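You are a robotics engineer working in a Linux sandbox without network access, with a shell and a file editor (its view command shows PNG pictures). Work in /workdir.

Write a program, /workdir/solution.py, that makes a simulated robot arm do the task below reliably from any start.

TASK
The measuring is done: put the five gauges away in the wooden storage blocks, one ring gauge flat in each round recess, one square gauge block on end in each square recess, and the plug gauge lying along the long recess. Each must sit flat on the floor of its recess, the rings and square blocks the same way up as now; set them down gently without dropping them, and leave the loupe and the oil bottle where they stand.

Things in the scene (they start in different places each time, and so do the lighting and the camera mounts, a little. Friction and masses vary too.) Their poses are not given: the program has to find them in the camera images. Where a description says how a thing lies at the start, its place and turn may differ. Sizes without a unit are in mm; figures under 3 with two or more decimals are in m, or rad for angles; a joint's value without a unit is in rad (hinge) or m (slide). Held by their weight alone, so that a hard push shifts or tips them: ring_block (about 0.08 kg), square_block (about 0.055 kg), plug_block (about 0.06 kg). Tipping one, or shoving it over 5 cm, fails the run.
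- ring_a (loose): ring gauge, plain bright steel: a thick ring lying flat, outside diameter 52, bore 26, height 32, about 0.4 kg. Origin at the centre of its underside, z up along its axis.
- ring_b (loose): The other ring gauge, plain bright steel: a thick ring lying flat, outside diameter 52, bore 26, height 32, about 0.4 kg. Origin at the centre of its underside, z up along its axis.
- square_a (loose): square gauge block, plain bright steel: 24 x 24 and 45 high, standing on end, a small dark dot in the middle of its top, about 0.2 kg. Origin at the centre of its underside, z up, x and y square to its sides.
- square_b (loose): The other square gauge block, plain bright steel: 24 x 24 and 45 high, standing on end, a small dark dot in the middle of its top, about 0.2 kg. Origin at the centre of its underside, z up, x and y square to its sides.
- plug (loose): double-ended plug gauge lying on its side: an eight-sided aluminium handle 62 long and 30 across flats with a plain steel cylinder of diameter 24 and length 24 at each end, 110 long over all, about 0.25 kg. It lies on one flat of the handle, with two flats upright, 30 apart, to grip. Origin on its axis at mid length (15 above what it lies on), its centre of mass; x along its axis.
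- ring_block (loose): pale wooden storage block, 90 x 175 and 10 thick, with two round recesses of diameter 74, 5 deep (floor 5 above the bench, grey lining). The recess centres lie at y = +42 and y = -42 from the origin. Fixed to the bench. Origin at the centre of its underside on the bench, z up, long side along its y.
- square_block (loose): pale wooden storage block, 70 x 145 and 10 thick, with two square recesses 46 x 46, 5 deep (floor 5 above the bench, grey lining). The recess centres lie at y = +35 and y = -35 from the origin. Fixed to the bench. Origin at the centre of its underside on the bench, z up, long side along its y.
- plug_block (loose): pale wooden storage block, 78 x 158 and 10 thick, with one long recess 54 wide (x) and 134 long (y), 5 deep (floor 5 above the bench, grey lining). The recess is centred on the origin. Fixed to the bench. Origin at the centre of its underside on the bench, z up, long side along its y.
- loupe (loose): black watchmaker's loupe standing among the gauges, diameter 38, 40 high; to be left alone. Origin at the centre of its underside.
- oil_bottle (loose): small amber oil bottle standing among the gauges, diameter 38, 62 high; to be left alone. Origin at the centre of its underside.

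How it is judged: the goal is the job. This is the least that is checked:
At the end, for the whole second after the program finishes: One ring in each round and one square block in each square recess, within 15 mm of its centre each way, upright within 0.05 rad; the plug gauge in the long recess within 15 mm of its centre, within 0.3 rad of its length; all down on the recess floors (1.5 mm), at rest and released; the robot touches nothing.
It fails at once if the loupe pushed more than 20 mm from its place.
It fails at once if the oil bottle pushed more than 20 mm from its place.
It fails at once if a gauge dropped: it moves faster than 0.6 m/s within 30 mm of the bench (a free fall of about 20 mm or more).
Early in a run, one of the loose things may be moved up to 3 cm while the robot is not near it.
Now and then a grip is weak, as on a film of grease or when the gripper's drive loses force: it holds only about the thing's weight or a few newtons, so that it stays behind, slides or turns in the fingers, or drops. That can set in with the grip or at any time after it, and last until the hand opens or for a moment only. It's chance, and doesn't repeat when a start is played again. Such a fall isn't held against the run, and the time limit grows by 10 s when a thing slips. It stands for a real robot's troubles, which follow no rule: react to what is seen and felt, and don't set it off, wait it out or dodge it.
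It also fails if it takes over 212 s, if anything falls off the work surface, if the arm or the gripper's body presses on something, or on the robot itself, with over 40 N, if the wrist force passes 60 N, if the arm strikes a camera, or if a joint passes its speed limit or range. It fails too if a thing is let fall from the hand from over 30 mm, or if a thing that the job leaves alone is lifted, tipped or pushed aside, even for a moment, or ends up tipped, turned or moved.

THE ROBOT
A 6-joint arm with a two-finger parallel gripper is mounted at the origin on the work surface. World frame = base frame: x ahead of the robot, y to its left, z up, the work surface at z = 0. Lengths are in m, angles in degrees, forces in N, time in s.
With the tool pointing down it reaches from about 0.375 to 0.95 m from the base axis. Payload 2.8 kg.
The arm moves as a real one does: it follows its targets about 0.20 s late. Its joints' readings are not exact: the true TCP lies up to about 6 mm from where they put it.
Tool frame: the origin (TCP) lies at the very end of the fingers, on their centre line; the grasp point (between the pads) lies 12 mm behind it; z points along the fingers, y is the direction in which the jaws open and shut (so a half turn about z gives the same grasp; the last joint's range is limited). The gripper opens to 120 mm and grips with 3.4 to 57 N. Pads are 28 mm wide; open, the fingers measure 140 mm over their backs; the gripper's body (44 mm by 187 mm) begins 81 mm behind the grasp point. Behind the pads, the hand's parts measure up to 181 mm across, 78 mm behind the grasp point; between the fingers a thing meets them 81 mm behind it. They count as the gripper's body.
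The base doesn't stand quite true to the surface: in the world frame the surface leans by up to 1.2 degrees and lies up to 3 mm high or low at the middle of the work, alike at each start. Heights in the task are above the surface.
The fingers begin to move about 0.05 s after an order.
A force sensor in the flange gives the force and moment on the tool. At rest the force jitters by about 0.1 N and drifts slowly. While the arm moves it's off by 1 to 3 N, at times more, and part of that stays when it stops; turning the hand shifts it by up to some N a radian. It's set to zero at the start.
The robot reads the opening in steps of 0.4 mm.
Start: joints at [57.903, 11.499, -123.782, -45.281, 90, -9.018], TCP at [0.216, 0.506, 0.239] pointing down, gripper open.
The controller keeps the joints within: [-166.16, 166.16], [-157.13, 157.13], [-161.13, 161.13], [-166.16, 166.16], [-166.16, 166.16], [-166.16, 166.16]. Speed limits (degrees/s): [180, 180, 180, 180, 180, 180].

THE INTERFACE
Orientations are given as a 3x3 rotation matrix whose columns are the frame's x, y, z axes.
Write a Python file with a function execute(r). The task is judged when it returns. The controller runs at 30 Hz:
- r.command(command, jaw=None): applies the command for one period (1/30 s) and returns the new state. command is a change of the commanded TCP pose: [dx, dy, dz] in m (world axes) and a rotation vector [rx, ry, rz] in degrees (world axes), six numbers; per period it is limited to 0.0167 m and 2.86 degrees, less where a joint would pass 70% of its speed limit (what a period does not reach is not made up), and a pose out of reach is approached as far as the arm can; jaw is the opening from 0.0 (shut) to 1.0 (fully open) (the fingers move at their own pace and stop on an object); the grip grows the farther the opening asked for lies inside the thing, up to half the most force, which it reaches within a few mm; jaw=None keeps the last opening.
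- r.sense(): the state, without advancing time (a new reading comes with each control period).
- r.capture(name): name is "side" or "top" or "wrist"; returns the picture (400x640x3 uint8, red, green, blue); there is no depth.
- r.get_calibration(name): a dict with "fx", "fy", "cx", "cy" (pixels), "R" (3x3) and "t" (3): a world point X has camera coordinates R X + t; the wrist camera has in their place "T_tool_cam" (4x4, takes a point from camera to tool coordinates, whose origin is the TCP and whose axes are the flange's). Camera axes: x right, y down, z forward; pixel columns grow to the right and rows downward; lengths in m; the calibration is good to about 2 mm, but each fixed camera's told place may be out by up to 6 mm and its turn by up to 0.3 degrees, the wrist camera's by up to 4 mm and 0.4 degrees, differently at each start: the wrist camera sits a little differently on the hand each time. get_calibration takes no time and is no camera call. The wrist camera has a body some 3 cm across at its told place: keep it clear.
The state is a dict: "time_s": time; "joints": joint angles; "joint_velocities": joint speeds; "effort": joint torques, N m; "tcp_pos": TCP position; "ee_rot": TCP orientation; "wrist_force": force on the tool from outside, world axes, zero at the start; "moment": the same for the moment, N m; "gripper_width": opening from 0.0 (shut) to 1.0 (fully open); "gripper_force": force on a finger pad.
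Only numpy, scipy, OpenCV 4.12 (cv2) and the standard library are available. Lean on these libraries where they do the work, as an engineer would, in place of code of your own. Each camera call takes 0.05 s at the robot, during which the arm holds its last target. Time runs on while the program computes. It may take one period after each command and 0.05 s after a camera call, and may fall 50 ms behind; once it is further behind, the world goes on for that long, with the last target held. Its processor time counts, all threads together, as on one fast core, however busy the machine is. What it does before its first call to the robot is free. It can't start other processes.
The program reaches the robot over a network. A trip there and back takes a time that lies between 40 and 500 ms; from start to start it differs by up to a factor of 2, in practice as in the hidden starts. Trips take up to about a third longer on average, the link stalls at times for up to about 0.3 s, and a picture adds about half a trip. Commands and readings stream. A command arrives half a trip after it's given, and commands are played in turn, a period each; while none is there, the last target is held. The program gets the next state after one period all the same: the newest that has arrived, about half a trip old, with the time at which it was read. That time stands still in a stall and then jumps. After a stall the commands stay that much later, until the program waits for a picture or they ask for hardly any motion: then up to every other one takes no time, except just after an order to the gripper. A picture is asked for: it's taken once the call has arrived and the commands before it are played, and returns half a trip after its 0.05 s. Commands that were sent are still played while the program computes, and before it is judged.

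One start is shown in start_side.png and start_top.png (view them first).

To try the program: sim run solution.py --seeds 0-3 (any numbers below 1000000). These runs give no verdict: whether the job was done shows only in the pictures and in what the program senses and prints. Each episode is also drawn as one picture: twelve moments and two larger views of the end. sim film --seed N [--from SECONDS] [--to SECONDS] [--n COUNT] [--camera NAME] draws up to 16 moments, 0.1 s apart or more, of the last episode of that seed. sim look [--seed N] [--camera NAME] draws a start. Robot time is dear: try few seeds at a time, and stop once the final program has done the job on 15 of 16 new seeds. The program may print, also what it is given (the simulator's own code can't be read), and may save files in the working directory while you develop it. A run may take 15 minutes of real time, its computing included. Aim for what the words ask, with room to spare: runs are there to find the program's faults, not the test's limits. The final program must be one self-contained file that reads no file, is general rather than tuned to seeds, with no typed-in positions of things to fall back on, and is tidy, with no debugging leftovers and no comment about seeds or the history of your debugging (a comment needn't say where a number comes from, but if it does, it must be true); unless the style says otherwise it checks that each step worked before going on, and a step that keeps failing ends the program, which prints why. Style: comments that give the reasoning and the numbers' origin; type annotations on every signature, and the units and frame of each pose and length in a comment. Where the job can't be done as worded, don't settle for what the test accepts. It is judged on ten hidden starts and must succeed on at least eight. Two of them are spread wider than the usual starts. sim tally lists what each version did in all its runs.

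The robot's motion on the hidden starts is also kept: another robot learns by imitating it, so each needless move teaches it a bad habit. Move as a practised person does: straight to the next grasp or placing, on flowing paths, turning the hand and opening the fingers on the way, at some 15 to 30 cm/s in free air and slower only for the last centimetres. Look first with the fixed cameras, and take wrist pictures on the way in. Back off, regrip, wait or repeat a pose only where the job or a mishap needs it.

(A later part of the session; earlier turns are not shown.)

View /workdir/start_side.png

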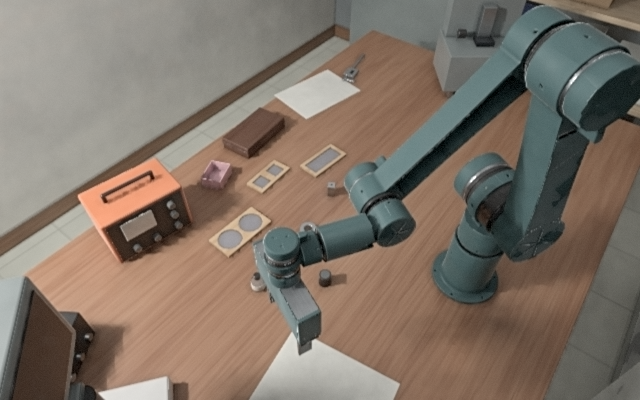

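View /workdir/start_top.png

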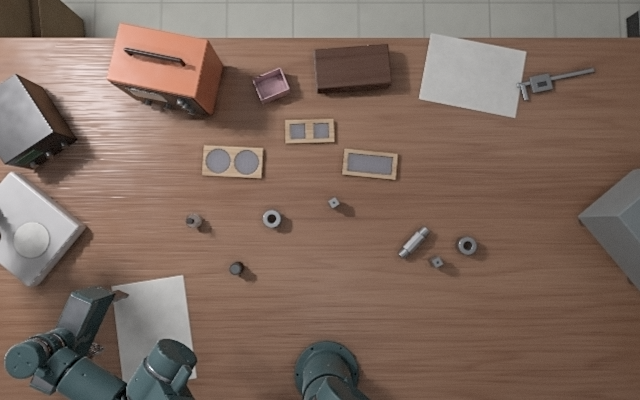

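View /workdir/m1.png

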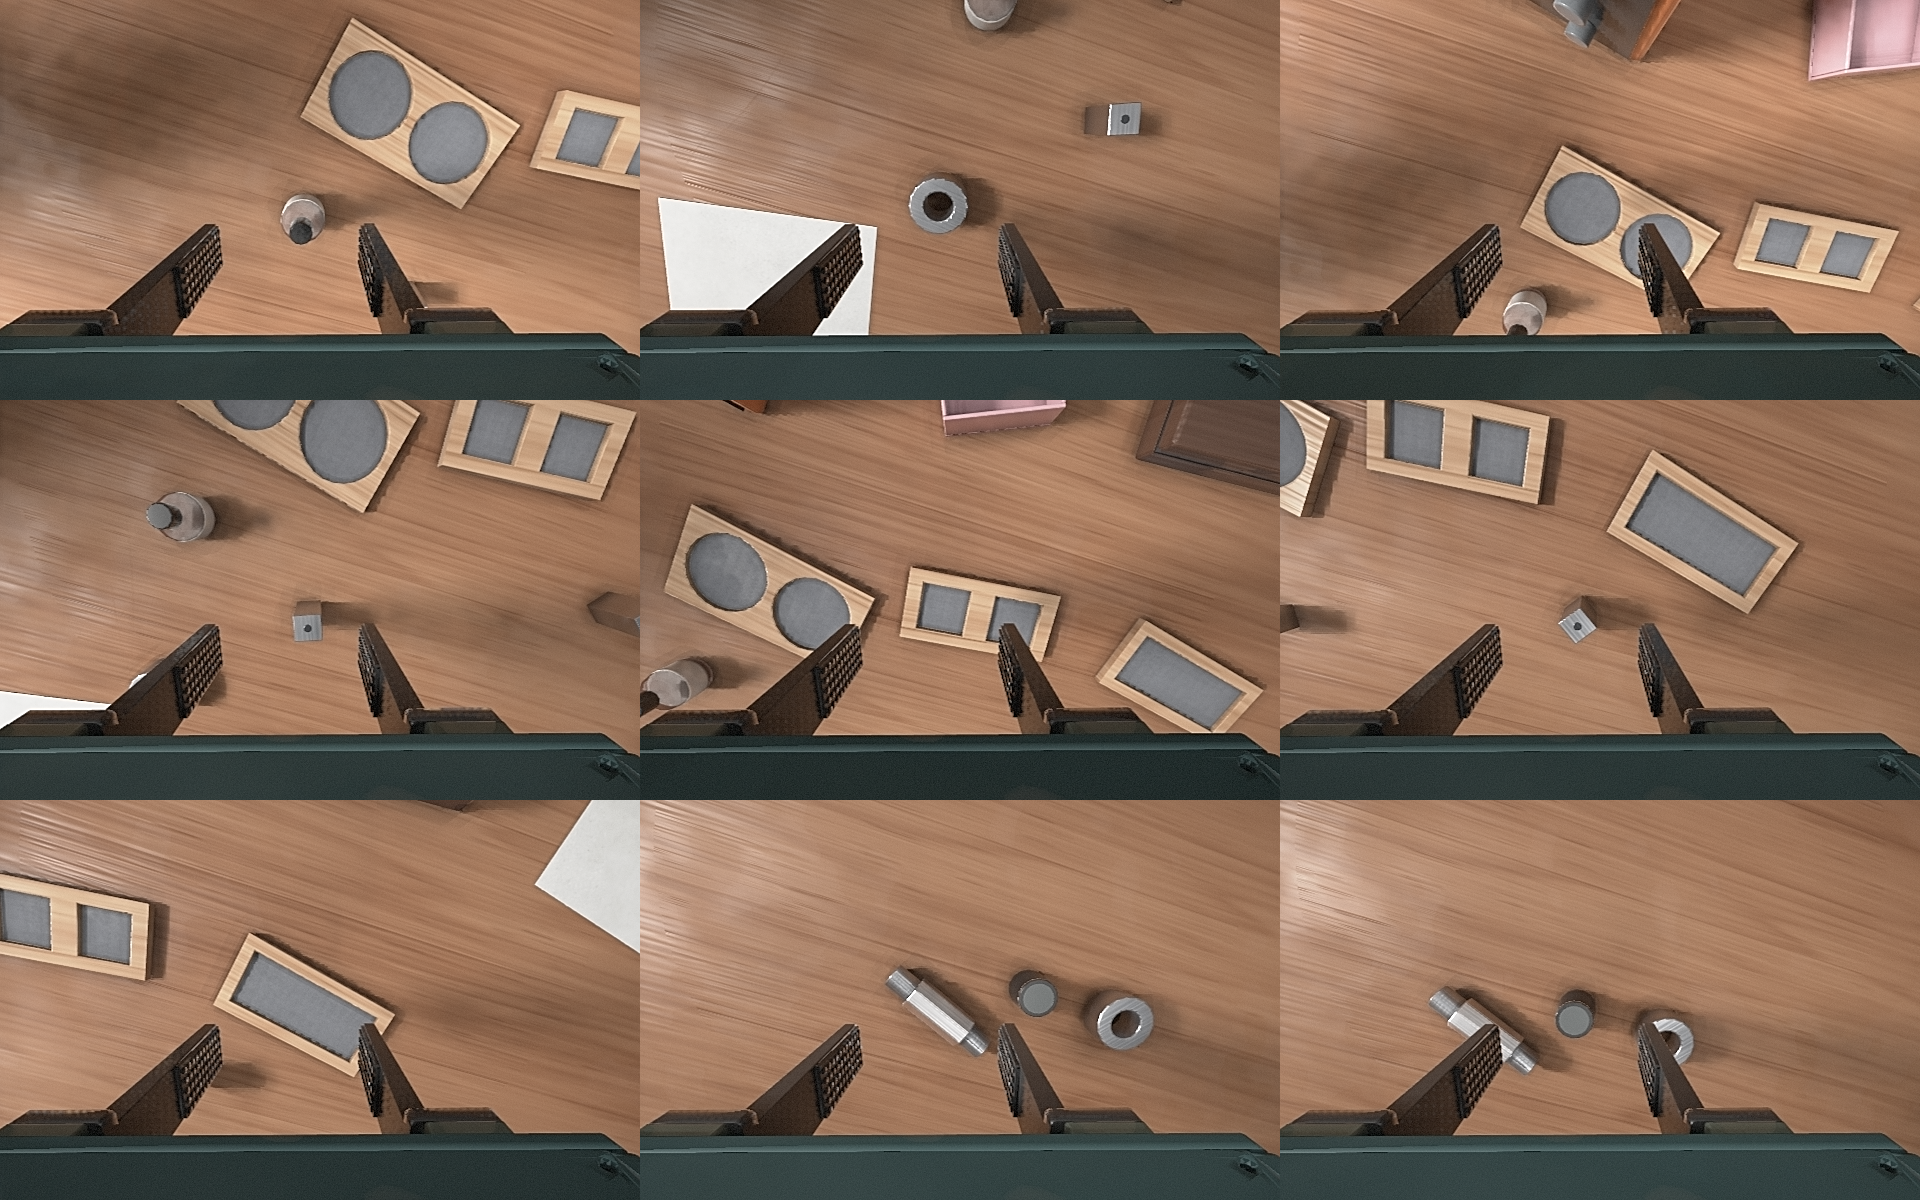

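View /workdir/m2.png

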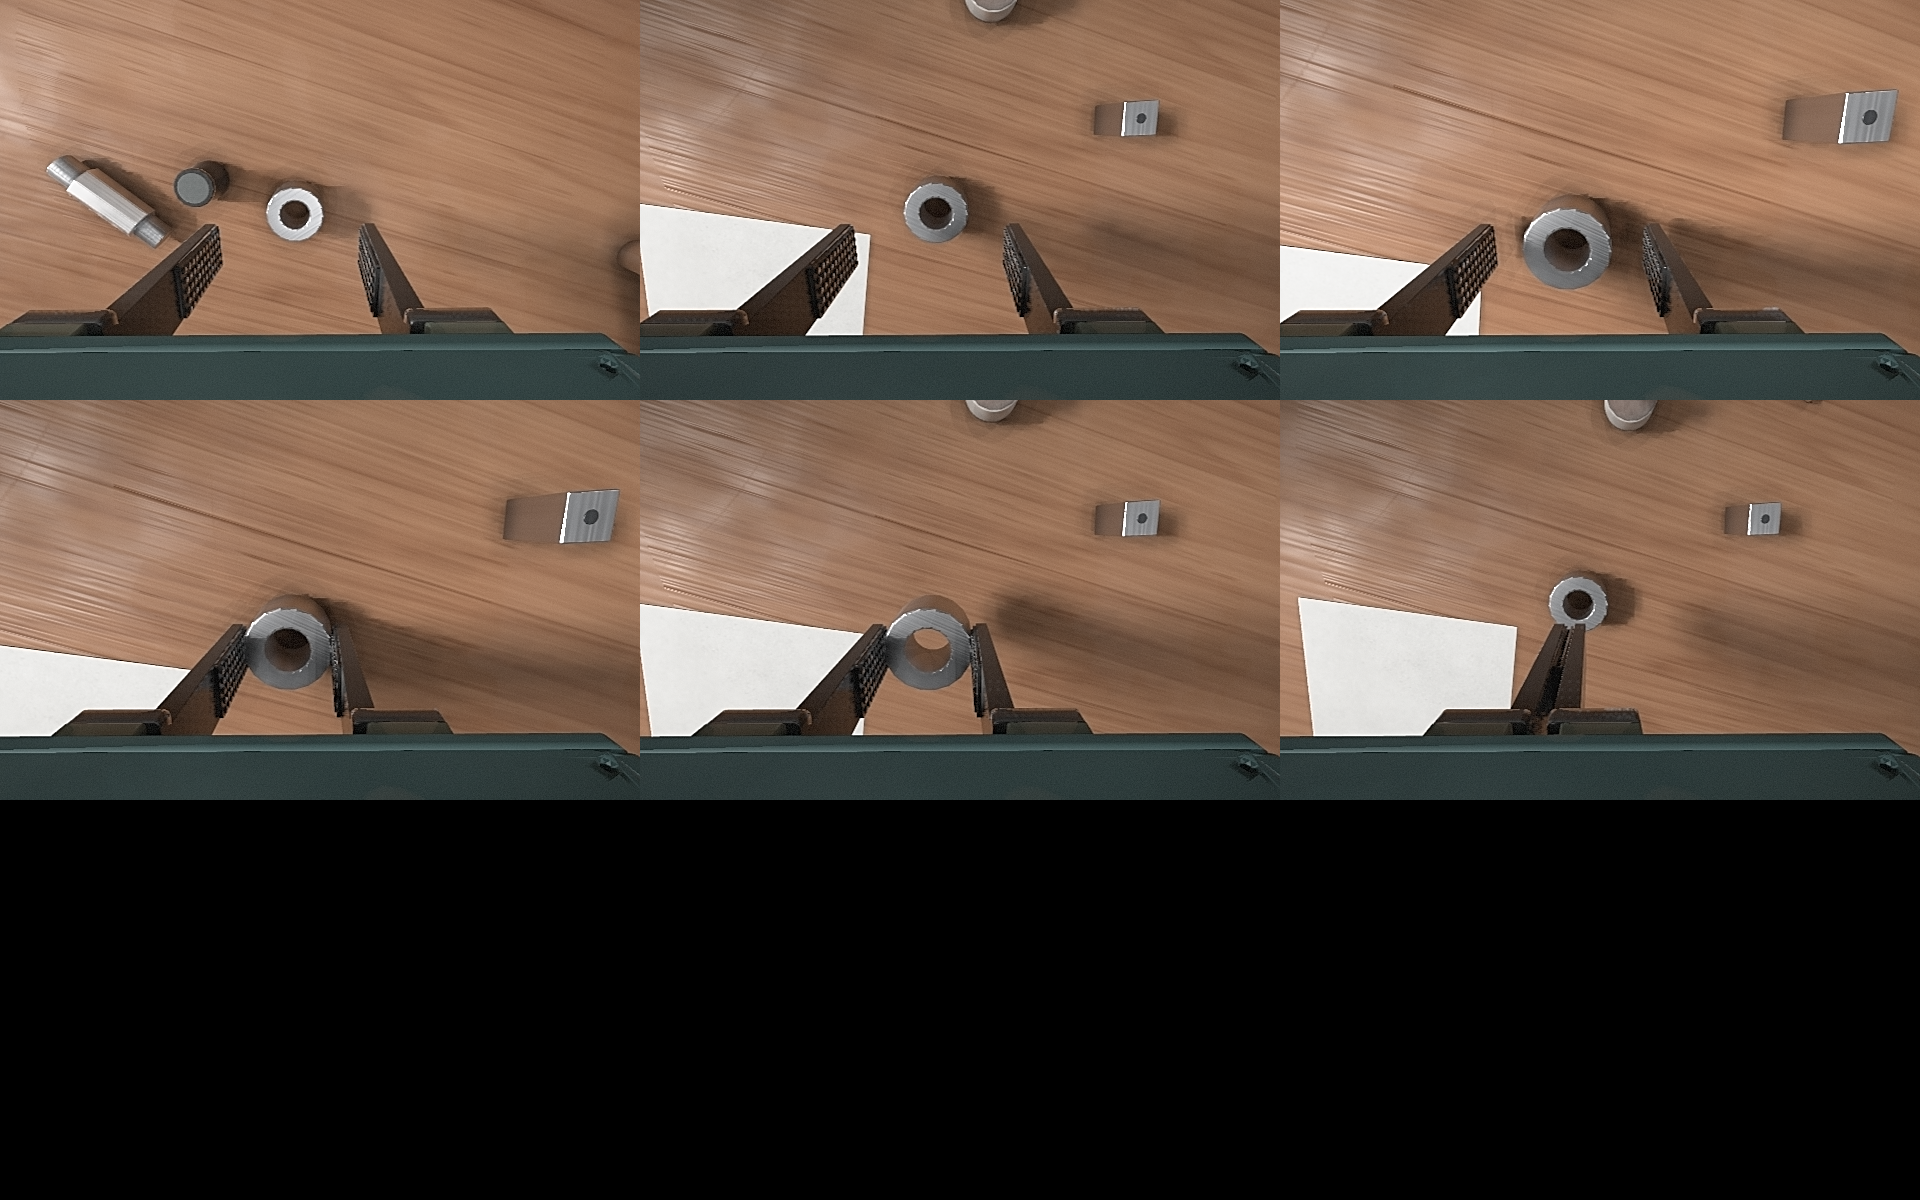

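```bash
cd /workdir; python3 - <<'E'
import pickle,numpy as np,cv2
from scipy.spatial.transform import Rotation as Ro
np.set_printoptions(precision=2,suppress=True,linewidth=170)
log,pics=pickle.load(open('/workdir/data/q.pkl','rb'))
W=[p['im'][...,::-1] for p in pics if p['tag'] in('still','pre','open','shut','held','empty')]
def z(i,u,v): return cv2.resize(W[i][v-60:v+60,u-75:u+75],None,fx=4,fy=4,interpolation=cv2.INTER_CUBIC)
cv2.imwrite('m1.png',np.vstack([np.hstack([z(7,295,210),z(7,450,205),z(5,295,220)]),np.hstack([z(11,180,270),z(11,390,270),z(13,290,245)]),np.hstack([z(4,300,205),z(3,180,120),z(0,380,100)])]))
for p in pics[:2]: print(p['after']['time_s'],p['after']['tcp_pos']*1000,p['after']['joints'],p['after']['ee_rot'][:,2]*57.3)
for i in list(range(0,110,3)):
    p,R,j,s=log[i];print(i,'%.2f'%s['time_s'],p*1000,s['tcp_pos']*1000,np.degrees(Ro.from_matrix(s['ee_rot']@R.T).as_rotvec()),s['joint_velocities'])
E
```

View /workdir/m1.png

```text
0.2667 [214.65 504.59 234.86] [  57.91   11.78 -123.79  -45.02   90.     -9.02] [ -0.29  -0.47 -57.3 ]
0.675 [214.65 504.55 234.81] [  57.9    11.78 -123.8   -45.02   90.     -9.02] [ -0.3   -0.47 -57.3 ]
0 0.70 [214.83 504.46 234.73] [214.65 504.57 234.85] [ 0.01 -0.    0.03] [-0.11  0.11 -0.09 -0.   -0.04  0.14]
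3 0.79 [217.29 503.36 233.59] [214.65 504.55 234.83] [-0.    0.    0.45] [-0.11  0.03  0.06  0.03 -0.04 -0.02]
6 0.92 [222.65 500.96 231.1 ] [214.63 504.54 234.8 ] [-0.01  0.01  1.37] [-0.15  0.09 -0.04  0.04 -0.07  0.09]
9 1.01 [230.81 497.32 227.31] [214.65 504.55 234.83] [-0.01  0.03  2.76] [ 0.14 -0.08  0.06  0.11 -0.1   0.17]
12 1.10 [241.59 492.51 222.31] [214.65 504.56 234.84] [-0.02  0.04  4.61] [-0.24  0.   -0.11  0.11 -0.07 -0.13]
15 1.20 [254.79 486.62 216.18] [215.34 504.44 234.95] [0.01 0.05 6.76] [-3.07  0.2  -0.36 -3.54 -0.08  2.91]
18 1.30 [270.12 479.78 209.07] [221.08 504.61 237.01] [ 0.44 -0.28  8.6 ] [-6.68  0.5   0.23 -6.91 -0.14  3.5 ]
21 1.39 [287.28 472.12 201.1 ] [228.88 503.48 236.58] [ 0.69 -0.49 10.41] [-9.64  4.63 -1.16 -7.84  0.14  4.68]
24 1.52 [305.92 463.8  192.45] [241.73 496.52 228.91] [ 0.53 -0.39 11.31] [-13.18   7.64  -4.3   -9.86  -0.05   6.89]
27 1.61 [325.66 454.99 183.29] [251.18 491.3  223.2 ] [ 0.38 -0.3  13.03] [-12.36   7.46  -3.25  -9.14   0.41   6.32]
30 1.72 [346.09 445.87 173.81] [263.8  485.65 217.18] [ 0.39 -0.31 14.32] [-15.     9.17  -2.02 -11.91  -0.2    8.  ]
33 1.81 [366.81 436.62 164.2 ] [277.23 479.5  210.61] [ 0.35 -0.29 15.54] [-17.88  11.77  -1.49 -12.96  -0.14   9.79]
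36 1.92 [387.38 427.43 154.65] [295.69 471.21 201.77] [ 0.31 -0.28 15.89] [-19.73  14.14   0.2  -14.17   0.18  11.35]
39 2.02 [407.4  418.5  145.36] [315.53 461.68 191.77] [ 0.24 -0.23 15.84] [-20.8   15.96  -0.06 -14.41   0.16  12.61]
42 2.10 [426.44 410.   136.52] [329.09 453.87 183.48] [ 0.1  -0.08 16.57] [-21.11  17.23   0.03 -14.14  -0.04  13.26]
45 2.22 [444.14 402.1  128.31] [350.97 441.68 170.55] [-0.1   0.13 15.55] [-21.12  18.14   5.2  -13.74  -0.09  14.1 ]
48 2.29 [460.12 394.97 120.89] [366.59 435.18 163.84] [-0.08  0.07 15.65] [-20.55  18.86   7.07 -12.68  -0.1   14.27]
51 2.42 [474.05 388.75 114.42] [391.76 423.88 151.98] [-0.1   0.06 13.7 ] [-19.17  19.19   8.76 -10.39  -0.27  14.78]
54 2.52 [485.67 383.56 109.03] [411.2  415.15 142.84] [-0.11  0.05 12.34] [-17.92  18.47   9.76  -8.99   0.03  14.66]
57 2.58 [494.72 379.52 104.83] [423.58 409.56 136.97] [-0.13  0.05 11.76] [-16.97  17.84  10.55  -7.72  -0.24  14.43]
60 2.73 [501.03 376.7  101.9 ] [448.25 398.93 125.92] [-0.12 -0.03  8.68] [-14.1   15.68  12.27  -5.46  -0.26  13.28]
63 2.83 [504.47 375.17 100.31] [464.63 393.19 120.39] [-0.03 -0.25  6.71] [-11.93  13.65  11.52  -3.91  -0.13  11.78]
66 3.36 [505.13 374.88 100.  ] [504.8  376.86 104.08] [ 0.08 -0.54  0.19] [-0.73  0.83  1.04  0.1  -0.17  0.97]
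69 3.43 [505.13 374.88 100.  ] [505.33 376.74 103.96] [ 0.09 -0.55  0.1 ] [-0.28  0.44  0.63 -0.05 -0.03  0.36]
72 3.57 [505.13 374.88 100.  ] [505.73 376.6  103.87] [ 0.09 -0.56  0.04] [-0.14  0.08  0.25  0.06  0.06  0.04]
75 3.66 [505.13 374.88 100.  ] [505.85 376.54 103.83] [ 0.09 -0.56  0.02] [-0.16 -0.06 -0.    0.09 -0.13  0.16]
78 4.20 [504.74 374.84 100.  ] [506.03 376.35 103.71] [ 0.08 -0.56 -0.  ] [-0.07 -0.1  -0.04 -0.01 -0.15 -0.03]
81 4.31 [499.03 374.36 100.  ] [506.04 376.34 103.71] [ 0.08 -0.56 -0.  ] [-0.15  0.02  0.12 -0.11  0.15  0.23]
84 4.40 [486.88 373.34 100.  ] [506.05 376.35 103.72] [ 0.08 -0.56 -0.  ] [ 0.    0.03  0.13  0.02 -0.13  0.14]
87 4.50 [469.23 371.85 100.  ] [506.03 376.36 103.71] [ 0.08 -0.56 -0.  ] [-0.27 -0.16 -0.07 -0.1   0.03  0.01]
90 4.61 [447.42 370.01 100.  ] [506.53 376.62 104.17] [ 0.15 -0.68 -0.08] [ 0.02 -0.1   0.03 -3.61  0.01  0.98]
93 4.70 [423.12 367.97 100.  ] [504.1  375.15 103.37] [ 0.18 -0.75 -0.29] [  0.43  -2.07 -13.85  -5.66  -0.86   3.22]
96 4.79 [398.19 365.86 100.  ] [492.21 372.44 100.66] [-0.03 -0.36 -0.34] [  5.92  -8.28 -19.3  -11.2    0.49   4.97]
99 4.88 [374.52 363.87 100.  ] [480.4  372.21 101.84] [ 0.05 -0.49 -0.3 ] [  6.66  -9.98 -22.57 -13.88   0.21   6.44]
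102 5.01 [353.93 362.13 100.  ] [457.11 370.7  102.24] [ 0.06 -0.51 -0.29] [  9.05 -11.07 -27.66 -17.25   0.23   8.77]
105 5.11 [337.98 360.79 100.  ] [435.34 369.27 102.42] [ 0.08 -0.52 -0.28] [ 10.99 -11.98 -31.34 -19.31  -0.09  10.63]
108 5.21 [327.9  359.94 100.  ] [412.42 367.61 102.53] [ 0.08 -0.51 -0.26] [ 11.41 -11.4  -29.85 -19.    -1.38  11.57]
```

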